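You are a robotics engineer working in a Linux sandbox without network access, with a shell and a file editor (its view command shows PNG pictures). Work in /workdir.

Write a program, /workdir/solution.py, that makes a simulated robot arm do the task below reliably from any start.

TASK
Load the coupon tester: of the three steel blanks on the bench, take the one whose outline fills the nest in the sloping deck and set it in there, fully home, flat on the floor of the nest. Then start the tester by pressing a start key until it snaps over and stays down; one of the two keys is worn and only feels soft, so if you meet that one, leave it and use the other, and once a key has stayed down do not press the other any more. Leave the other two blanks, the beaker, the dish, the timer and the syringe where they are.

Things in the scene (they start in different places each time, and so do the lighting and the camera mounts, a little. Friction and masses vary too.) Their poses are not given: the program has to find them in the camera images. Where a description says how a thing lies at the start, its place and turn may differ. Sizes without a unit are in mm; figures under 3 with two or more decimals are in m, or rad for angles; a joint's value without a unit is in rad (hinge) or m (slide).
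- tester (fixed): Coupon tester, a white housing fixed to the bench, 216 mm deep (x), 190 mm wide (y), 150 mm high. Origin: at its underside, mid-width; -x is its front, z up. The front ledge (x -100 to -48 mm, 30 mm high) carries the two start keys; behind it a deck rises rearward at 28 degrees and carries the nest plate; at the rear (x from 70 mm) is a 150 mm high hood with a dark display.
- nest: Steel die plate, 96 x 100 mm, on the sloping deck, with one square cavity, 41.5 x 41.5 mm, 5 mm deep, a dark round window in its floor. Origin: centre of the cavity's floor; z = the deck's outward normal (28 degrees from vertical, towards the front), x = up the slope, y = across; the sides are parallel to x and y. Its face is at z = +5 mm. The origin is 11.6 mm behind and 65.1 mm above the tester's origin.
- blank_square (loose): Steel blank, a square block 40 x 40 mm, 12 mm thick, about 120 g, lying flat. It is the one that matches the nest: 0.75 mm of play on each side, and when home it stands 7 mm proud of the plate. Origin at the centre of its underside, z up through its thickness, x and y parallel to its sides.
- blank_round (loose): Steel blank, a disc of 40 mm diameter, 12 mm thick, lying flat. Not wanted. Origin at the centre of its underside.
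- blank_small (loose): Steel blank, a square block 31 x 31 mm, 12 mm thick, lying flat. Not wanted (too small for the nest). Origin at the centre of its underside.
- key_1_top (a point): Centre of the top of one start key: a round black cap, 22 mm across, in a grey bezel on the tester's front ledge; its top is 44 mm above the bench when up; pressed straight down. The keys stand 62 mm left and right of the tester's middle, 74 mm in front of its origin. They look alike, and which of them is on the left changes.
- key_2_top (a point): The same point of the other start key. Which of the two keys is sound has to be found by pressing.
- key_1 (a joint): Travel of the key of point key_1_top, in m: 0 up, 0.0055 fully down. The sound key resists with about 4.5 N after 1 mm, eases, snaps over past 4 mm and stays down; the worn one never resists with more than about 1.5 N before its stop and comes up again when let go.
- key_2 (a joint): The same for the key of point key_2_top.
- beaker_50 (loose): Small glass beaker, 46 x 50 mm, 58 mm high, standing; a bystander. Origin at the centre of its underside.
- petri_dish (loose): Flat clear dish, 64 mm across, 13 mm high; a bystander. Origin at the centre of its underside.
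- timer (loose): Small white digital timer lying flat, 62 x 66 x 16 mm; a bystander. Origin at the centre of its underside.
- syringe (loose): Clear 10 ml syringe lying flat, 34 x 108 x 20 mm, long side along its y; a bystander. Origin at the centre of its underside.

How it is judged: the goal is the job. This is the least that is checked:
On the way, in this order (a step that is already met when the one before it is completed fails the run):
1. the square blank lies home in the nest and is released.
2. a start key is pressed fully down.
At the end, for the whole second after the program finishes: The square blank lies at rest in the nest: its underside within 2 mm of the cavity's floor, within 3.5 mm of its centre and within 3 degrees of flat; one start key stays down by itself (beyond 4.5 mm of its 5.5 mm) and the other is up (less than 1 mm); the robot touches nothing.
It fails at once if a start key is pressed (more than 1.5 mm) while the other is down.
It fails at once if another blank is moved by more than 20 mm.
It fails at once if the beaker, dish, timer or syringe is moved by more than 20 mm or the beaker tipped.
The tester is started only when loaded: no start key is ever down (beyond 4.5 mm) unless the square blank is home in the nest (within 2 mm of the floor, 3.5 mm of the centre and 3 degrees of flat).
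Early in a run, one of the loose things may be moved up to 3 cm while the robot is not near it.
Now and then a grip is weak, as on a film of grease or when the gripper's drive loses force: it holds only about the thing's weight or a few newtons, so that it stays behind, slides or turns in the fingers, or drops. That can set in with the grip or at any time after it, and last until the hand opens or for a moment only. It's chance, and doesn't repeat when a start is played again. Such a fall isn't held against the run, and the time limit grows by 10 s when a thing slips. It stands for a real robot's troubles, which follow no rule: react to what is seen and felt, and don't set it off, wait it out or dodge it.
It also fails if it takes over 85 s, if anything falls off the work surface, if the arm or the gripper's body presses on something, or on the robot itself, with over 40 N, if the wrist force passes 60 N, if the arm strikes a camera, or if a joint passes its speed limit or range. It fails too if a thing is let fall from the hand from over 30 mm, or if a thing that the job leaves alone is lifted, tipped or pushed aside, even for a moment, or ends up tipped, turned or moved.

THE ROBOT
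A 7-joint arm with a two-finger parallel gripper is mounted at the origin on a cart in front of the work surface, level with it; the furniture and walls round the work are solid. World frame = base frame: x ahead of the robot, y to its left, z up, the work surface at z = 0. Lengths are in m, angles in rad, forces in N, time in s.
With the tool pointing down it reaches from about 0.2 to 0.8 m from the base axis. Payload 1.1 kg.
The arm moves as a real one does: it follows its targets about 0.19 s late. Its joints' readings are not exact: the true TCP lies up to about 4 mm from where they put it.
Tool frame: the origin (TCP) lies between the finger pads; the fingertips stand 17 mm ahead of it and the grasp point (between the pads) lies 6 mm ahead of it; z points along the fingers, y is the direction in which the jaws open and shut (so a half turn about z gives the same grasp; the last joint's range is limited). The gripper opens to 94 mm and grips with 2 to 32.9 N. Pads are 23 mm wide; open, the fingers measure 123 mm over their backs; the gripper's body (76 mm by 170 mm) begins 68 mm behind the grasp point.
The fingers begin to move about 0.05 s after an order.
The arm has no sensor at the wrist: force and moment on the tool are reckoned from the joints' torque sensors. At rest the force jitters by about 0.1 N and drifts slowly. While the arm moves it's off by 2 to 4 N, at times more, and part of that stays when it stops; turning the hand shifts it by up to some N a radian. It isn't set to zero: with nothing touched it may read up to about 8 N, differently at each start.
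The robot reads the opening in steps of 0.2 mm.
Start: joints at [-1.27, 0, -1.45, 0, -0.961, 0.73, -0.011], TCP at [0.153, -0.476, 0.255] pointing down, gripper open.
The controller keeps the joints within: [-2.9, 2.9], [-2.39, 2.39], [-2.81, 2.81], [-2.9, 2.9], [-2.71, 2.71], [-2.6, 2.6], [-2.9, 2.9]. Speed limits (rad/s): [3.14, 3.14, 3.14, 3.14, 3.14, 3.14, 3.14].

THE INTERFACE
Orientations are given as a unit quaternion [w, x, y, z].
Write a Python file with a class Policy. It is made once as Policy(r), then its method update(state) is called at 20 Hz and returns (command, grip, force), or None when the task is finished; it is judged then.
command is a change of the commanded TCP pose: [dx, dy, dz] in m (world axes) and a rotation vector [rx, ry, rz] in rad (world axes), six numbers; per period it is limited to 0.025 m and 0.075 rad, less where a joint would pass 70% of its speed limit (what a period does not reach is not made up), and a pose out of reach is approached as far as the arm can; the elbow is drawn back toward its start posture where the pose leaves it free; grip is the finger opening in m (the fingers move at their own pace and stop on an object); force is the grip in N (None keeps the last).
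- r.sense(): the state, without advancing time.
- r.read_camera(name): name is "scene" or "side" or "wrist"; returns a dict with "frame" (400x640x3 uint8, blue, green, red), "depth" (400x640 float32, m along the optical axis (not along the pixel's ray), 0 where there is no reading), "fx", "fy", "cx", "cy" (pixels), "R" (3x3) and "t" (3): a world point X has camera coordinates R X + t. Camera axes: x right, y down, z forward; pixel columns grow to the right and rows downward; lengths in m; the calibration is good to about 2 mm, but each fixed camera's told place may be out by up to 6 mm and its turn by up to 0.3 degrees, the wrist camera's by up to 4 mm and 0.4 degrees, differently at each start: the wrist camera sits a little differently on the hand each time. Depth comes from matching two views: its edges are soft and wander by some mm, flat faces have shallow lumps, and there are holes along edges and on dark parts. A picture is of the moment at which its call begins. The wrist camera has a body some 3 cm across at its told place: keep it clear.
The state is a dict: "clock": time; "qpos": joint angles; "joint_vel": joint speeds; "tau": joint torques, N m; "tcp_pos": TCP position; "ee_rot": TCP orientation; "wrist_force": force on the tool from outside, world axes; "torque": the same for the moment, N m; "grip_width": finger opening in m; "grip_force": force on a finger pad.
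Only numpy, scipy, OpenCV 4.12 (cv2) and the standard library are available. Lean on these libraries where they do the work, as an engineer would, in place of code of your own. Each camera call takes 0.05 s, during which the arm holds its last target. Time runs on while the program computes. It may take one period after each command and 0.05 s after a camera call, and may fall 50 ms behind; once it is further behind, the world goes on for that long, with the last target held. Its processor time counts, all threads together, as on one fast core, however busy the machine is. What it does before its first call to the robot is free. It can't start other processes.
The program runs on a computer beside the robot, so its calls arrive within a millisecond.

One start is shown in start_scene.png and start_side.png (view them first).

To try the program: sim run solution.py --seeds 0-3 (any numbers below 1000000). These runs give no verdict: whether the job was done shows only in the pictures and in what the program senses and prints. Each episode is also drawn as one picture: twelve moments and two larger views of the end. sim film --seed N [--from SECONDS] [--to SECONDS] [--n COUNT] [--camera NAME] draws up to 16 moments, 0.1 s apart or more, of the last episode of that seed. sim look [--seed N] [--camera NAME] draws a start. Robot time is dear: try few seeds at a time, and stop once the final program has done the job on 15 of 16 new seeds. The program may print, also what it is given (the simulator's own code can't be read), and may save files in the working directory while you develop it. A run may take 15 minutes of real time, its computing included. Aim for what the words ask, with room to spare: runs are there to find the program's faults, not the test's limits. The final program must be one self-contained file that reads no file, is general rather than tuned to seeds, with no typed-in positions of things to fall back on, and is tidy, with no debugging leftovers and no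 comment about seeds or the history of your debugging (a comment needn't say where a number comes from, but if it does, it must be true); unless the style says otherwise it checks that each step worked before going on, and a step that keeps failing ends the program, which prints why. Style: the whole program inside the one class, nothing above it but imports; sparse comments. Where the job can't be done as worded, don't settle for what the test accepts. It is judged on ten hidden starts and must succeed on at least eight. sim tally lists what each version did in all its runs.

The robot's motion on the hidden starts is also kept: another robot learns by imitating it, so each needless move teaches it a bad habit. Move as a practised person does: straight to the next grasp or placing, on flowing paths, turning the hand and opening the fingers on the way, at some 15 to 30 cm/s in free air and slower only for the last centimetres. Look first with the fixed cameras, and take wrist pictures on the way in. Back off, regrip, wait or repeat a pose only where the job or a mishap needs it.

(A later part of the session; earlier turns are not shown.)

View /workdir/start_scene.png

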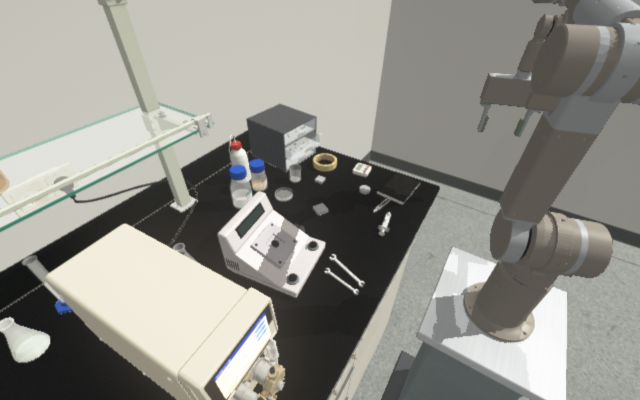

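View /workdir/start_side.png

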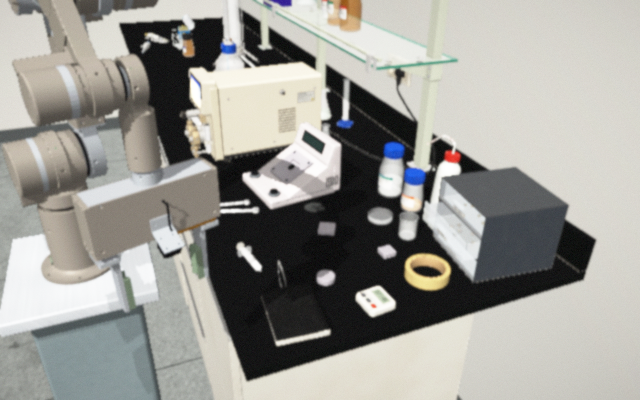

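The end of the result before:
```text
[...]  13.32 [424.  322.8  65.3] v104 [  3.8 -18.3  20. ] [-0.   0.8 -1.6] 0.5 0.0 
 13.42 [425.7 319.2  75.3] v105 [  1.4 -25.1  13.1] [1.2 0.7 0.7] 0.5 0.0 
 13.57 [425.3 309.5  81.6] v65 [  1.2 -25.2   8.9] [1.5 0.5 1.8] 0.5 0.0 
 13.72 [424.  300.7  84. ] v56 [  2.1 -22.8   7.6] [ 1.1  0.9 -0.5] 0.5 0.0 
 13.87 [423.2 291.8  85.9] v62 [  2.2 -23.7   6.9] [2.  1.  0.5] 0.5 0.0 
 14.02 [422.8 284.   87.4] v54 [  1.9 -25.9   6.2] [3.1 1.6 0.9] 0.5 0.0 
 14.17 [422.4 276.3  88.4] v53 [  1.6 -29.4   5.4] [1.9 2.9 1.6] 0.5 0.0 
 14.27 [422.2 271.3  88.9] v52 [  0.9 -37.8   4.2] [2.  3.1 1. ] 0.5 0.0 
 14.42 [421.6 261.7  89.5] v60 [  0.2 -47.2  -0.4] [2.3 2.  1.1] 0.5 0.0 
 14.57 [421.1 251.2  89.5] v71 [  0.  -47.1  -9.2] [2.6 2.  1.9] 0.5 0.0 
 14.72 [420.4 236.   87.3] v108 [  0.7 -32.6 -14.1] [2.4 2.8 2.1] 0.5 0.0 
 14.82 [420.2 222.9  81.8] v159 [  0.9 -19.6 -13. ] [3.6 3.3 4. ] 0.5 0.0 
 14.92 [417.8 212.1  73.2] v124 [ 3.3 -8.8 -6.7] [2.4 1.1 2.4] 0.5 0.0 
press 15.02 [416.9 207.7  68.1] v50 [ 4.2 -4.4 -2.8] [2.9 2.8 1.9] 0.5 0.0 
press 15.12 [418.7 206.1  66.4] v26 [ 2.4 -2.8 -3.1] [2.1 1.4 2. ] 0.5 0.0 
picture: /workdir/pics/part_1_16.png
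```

```bash
cd /workdir && python3 -m pyflakes solution.py 2>&1 | head; sim run solution.py --seeds 100-103
```

```text
seed 100: ran (14.83 s, 0.18 s of it while the program computed)
  peaks (forces smoothed over 0.04 s; joint_speed as a share of its limit): {'wrist_N': 8.88, 'joint_speed': 0.24}
  printed:
    The tester is loaded and started.
seed 101: ran (11.97 s, 0.17 s of it while the program computed)
  peaks (forces smoothed over 0.04 s; joint_speed as a share of its limit): {'wrist_N': 12.18, 'joint_speed': 0.25}
  printed:
    The tester is loaded and started.
seed 102: ran (13.22 s, 0.22 s of it while the program computed)
  peaks (forces smoothed over 0.04 s; joint_speed as a share of its limit): {'wrist_N': 10.21, 'joint_speed': 0.49}
  printed:
    The tester is loaded and started.
seed 103: ran (14.37 s, 0.22 s of it while the program computed)
  peaks (forces smoothed over 0.04 s; joint_speed as a share of its limit): {'wrist_N': 10.98, 'joint_speed': 0.26}
  printed:
    The tester is loaded and started.
seed 100 drawn, picture: /workdir/pics/film_31_100.png
seed 101 drawn, picture: /workdir/pics/film_31_101.png
seed 102 drawn, picture: /workdir/pics/film_31_102.png
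seed 103 drawn, picture: /workdir/pics/film_31_103.png
4 run
```

```bash
cd /workdir && cat > ends.py <<'E'
import sys,glob,cv2,numpy as np
ims=[]
for s in sys.argv[1:]:
    f=sorted(glob.glob('pics/film_*_%s.png'%s))[-1];im=cv2.imread(f)[675:]
    im=cv2.resize(im,None,fx=.75,fy=.75,interpolation=cv2.INTER_AREA);cv2.putText(im,s,(10,50),0,1,(0,0,255),2);ims.append(im)
cv2.imwrite('ends.png',np.vstack([np.hstack(ims[i:i+2]) for i in range(0,len(ims),2)]))
E
python3 ends.py 100 101 102 103
```

View /workdir/ends.png

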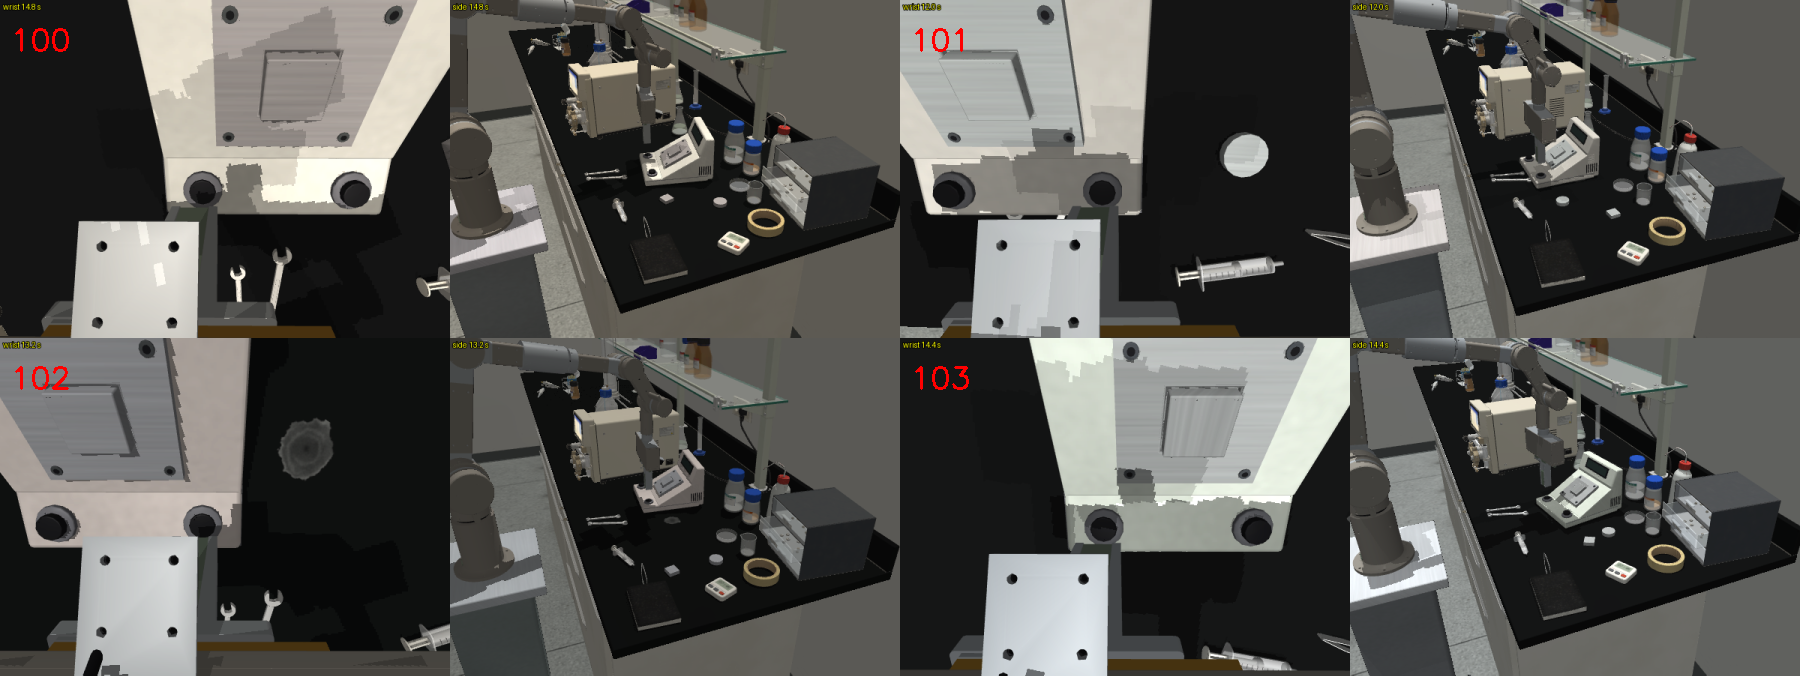

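View /workdir/pics/film_31_102.png

```bash
cd /workdir && sim run solution.py --seeds 104-107 && python3 ends.py 104 105 106 107
```

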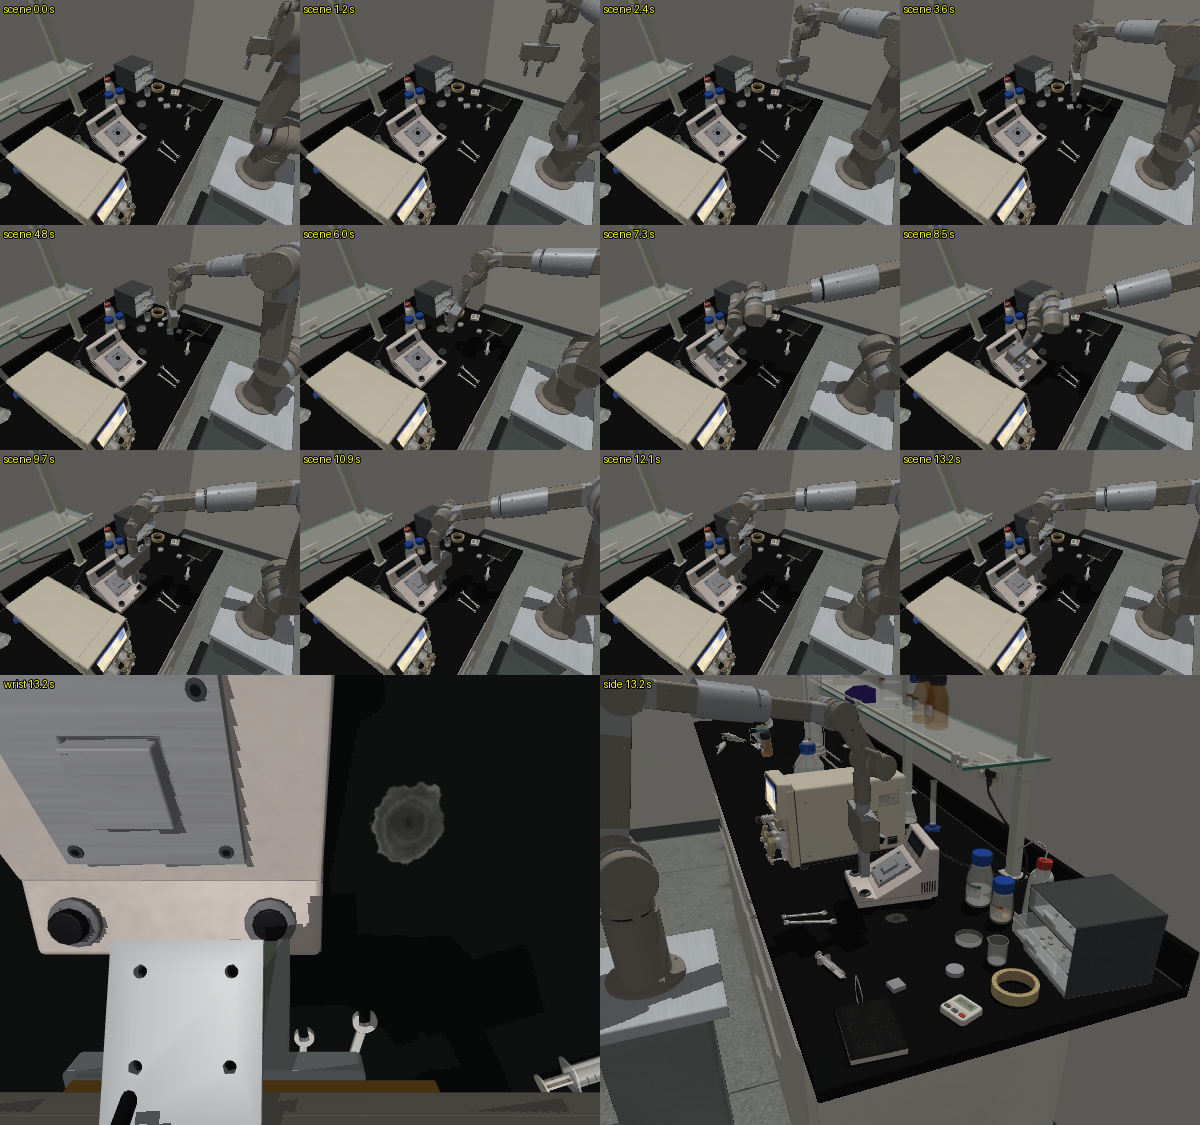

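```text
seed 104: ran (15.0 s, 0.1 s of it while the program computed)
  peaks (forces smoothed over 0.04 s; joint_speed as a share of its limit): {'wrist_N': 8.58, 'joint_speed': 0.25}
  printed:
    The tester is loaded and started.
seed 105: ran (13.47 s, 0.17 s of it while the program computed)
  peaks (forces smoothed over 0.04 s; joint_speed as a share of its limit): {'wrist_N': 8.12, 'joint_speed': 0.44}
  printed:
    The tester is loaded and started.
seed 106: ran (15.0 s, 0.1 s of it while the program computed)
  peaks (forces smoothed over 0.04 s; joint_speed as a share of its limit): {'wrist_N': 10.42, 'joint_speed': 0.27}
  printed:
    The tester is loaded and started.
seed 107: ran (12.4 s, 0.1 s of it while the program computed)
  peaks (forces smoothed over 0.04 s; joint_speed as a share of its limit): {'wrist_N': 12.82, 'joint_speed': 0.26}
  printed:
    The tester is loaded and started.
seed 104 drawn, picture: /workdir/pics/film_35_104.png
seed 105 drawn, picture: /workdir/pics/film_35_105.png
seed 106 drawn, picture: /workdir/pics/film_35_106.png
seed 107 drawn, picture: /workdir/pics/film_35_107.png
4 run
```

View /workdir/ends.png

```bash
cd /workdir && sim run solution.py --seeds 108-111
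```

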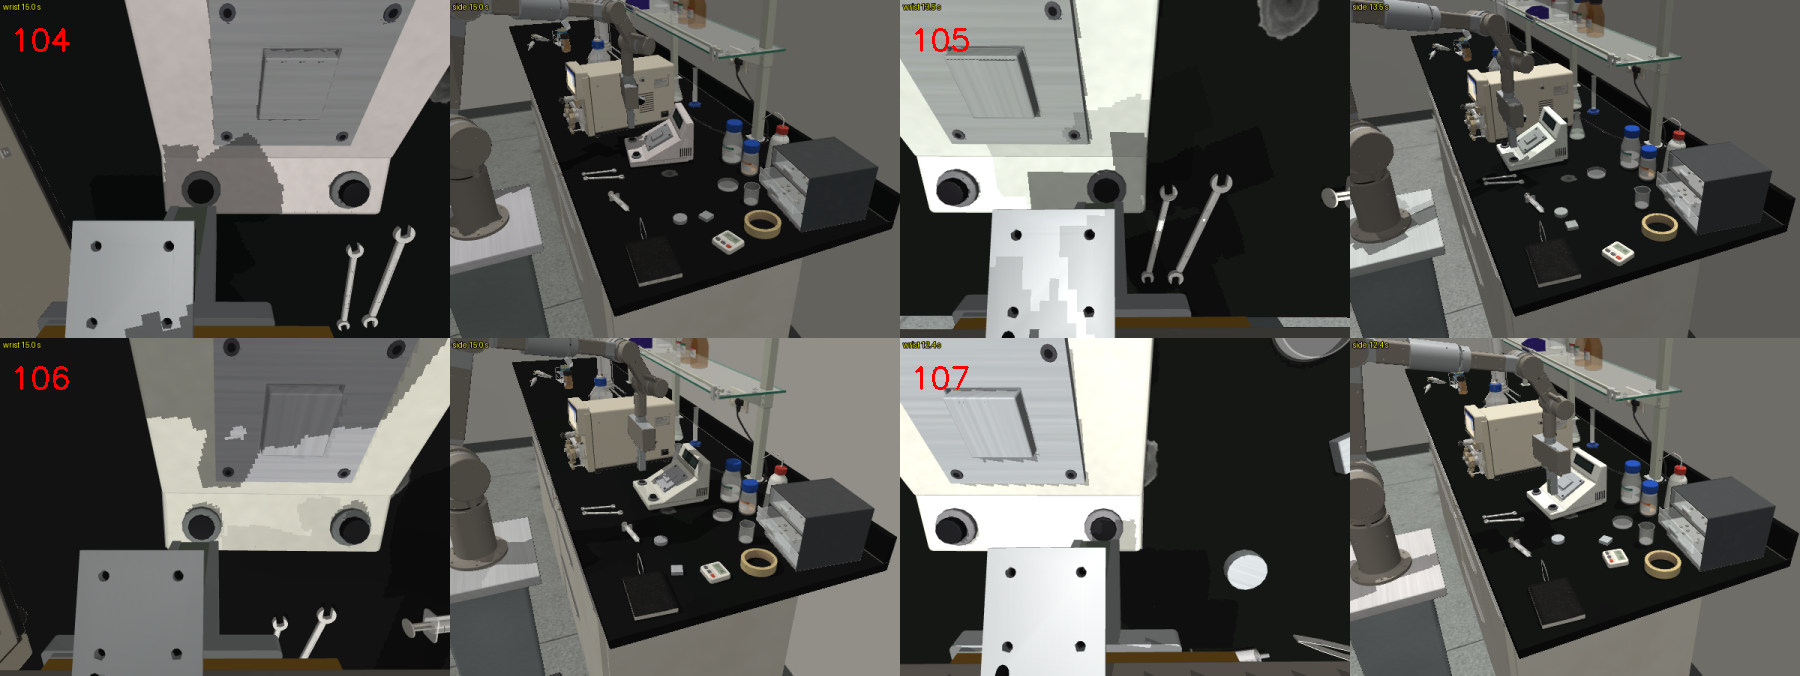

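```text
seed 108: ran (11.93 s, 0.13 s of it while the program computed)
  peaks (forces smoothed over 0.04 s; joint_speed as a share of its limit): {'wrist_N': 11.64, 'joint_speed': 0.25}
  printed:
    The tester is loaded and started.
seed 109: ran (15.29 s, 0.19 s of it while the program computed)
  peaks (forces smoothed over 0.04 s; joint_speed as a share of its limit): {'wrist_N': 10.13, 'joint_speed': 0.49}
  printed:
    The tester is loaded and started.
seed 110: ran (14.63 s, 0.28 s of it while the program computed)
  peaks (forces smoothed over 0.04 s; joint_speed as a share of its limit): {'wrist_N': 11.33, 'joint_speed': 0.25}
  printed:
    The tester is loaded and started.
seed 111: ran (15.35 s, 0.2 s of it while the program computed)
  peaks (forces smoothed over 0.04 s; joint_speed as a share of its limit): {'wrist_N': 13.47, 'joint_speed': 0.28}
  printed:
    The tester is loaded and started.
seed 108 drawn, picture: /workdir/pics/film_39_108.png
seed 109 drawn, picture: /workdir/pics/film_39_109.png
seed 110 drawn, picture: /workdir/pics/film_39_110.png
seed 111 drawn, picture: /workdir/pics/film_39_111.png
4 run
```

```bash
cd /workdir && sim run solution.py --seeds 112-115 && python3 ends.py 108 109 110 111 112 113 114 115; sim tally | tail -4
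```

View /workdir/ends.png

```text
seed 112: ran (17.46 s, 0.21 s of it while the program computed)
  peaks (forces smoothed over 0.04 s; joint_speed as a share of its limit): {'wrist_N': 9.06, 'joint_speed': 0.44}
  printed:
    Looking for the blank again.
    The tester is loaded and started.
seed 113: ran (11.93 s, 0.18 s of it while the program computed)
  peaks (forces smoothed over 0.04 s; joint_speed as a share of its limit): {'wrist_N': 11.43, 'joint_speed': 0.27}
  printed:
    The tester is loaded and started.
seed 114: ran (14.58 s, 0.18 s of it while the program computed)
  peaks (forces smoothed over 0.04 s; joint_speed as a share of its limit): {'wrist_N': 12.93, 'joint_speed': 0.27}
  printed:
    The tester is loaded and started.
seed 115: ran (11.92 s, 0.17 s of it while the program computed)
  peaks (forces smoothed over 0.04 s; joint_speed as a share of its limit): {'wrist_N': 12.18, 'joint_speed': 0.26}
  printed:
    The tester is loaded and started.
seed 112 drawn, picture: /workdir/pics/film_43_112.png
seed 113 drawn, picture: /workdir/pics/film_43_113.png
seed 114 drawn, picture: /workdir/pics/film_43_114.png
seed 115 drawn, picture: /workdir/pics/film_43_115.png
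4 run
version 10, dev.py: 1 runs, on seeds 10; peak wrist force 6 N, highest fall 0 mm, largest shift of a thing to be left alone 0 mm
version 11, dev.py: 6 runs, on seeds 11-16; peak wrist force 12 N, highest fall 0 mm, largest shift of a thing to be left alone 0 mm
version 12, dev.py: 1 runs, on seeds 16; peak wrist force 8 N, highest fall 0 mm, largest shift of a thing to be left alone 0 mm
version 13, solution.py as it stands: 16 runs, on seeds 100-115; peak wrist force 14 N, highest fall 0 mm, largest shift of a thing to be left alone 0 mm
```

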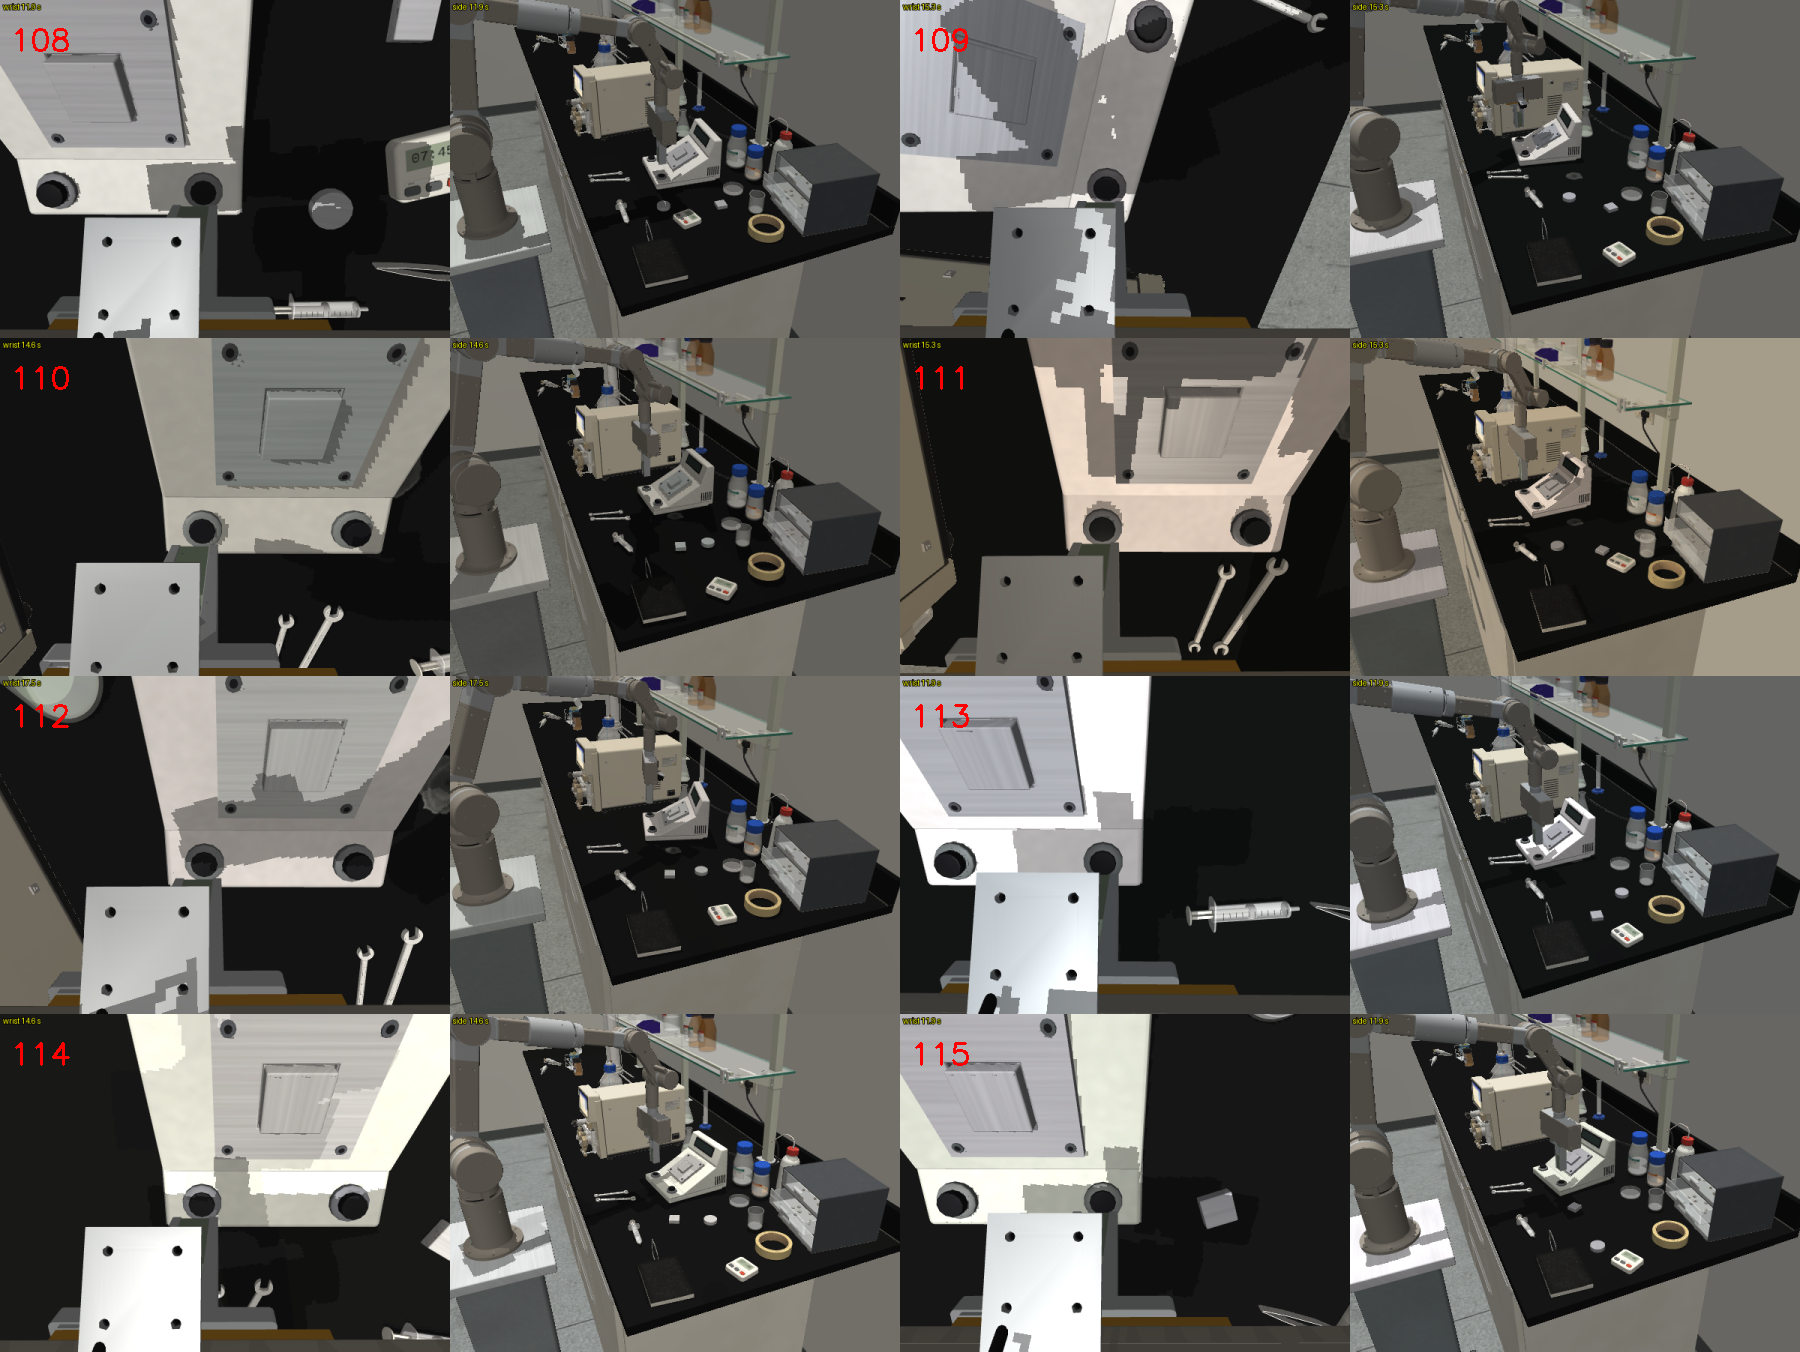

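```bash
cd /workdir && sim film --seed 112 --from 2.2 --to 7.5 --n 16 --camera wrist; ls -t pics | head -1
```

```text
picture: /workdir/pics/part_2_112.png
part_2_112.png
```

View /workdir/pics/part_2_112.png

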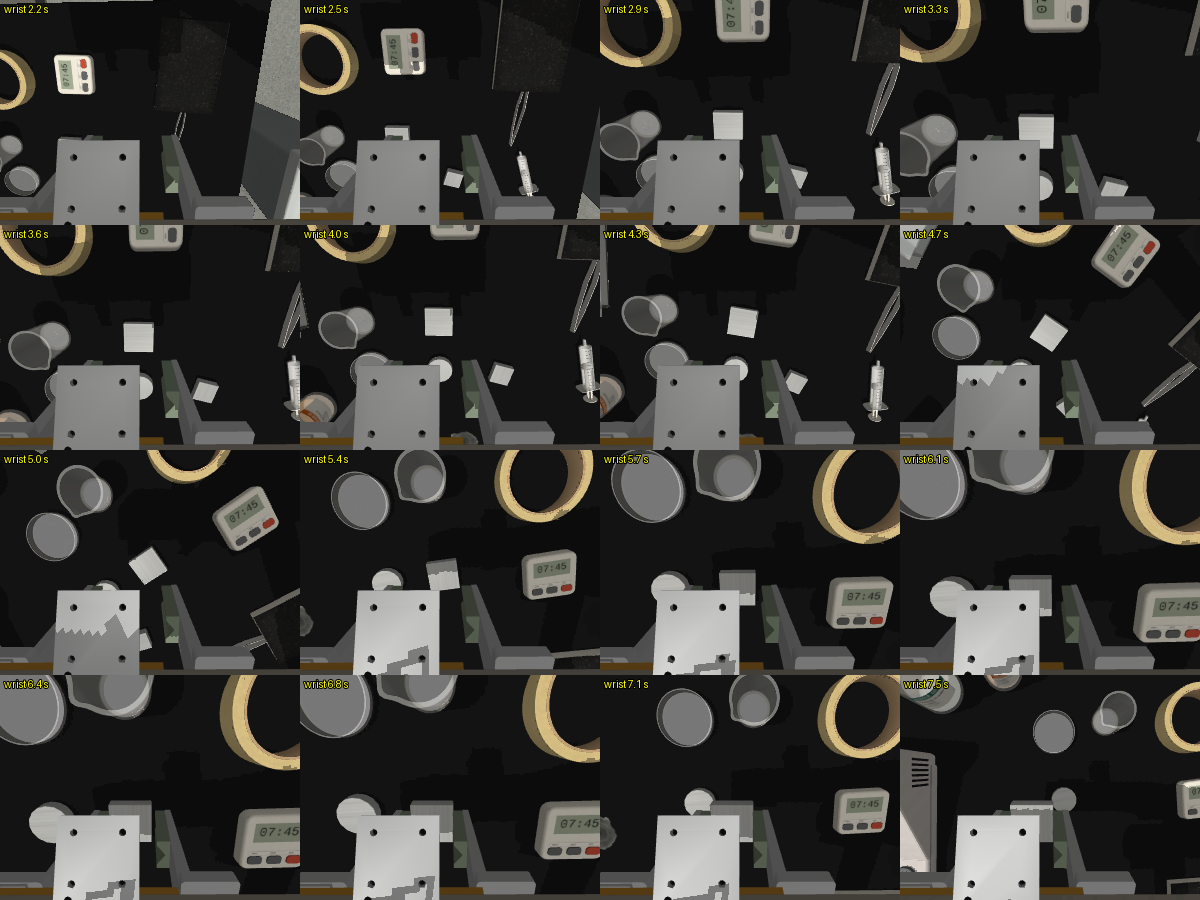

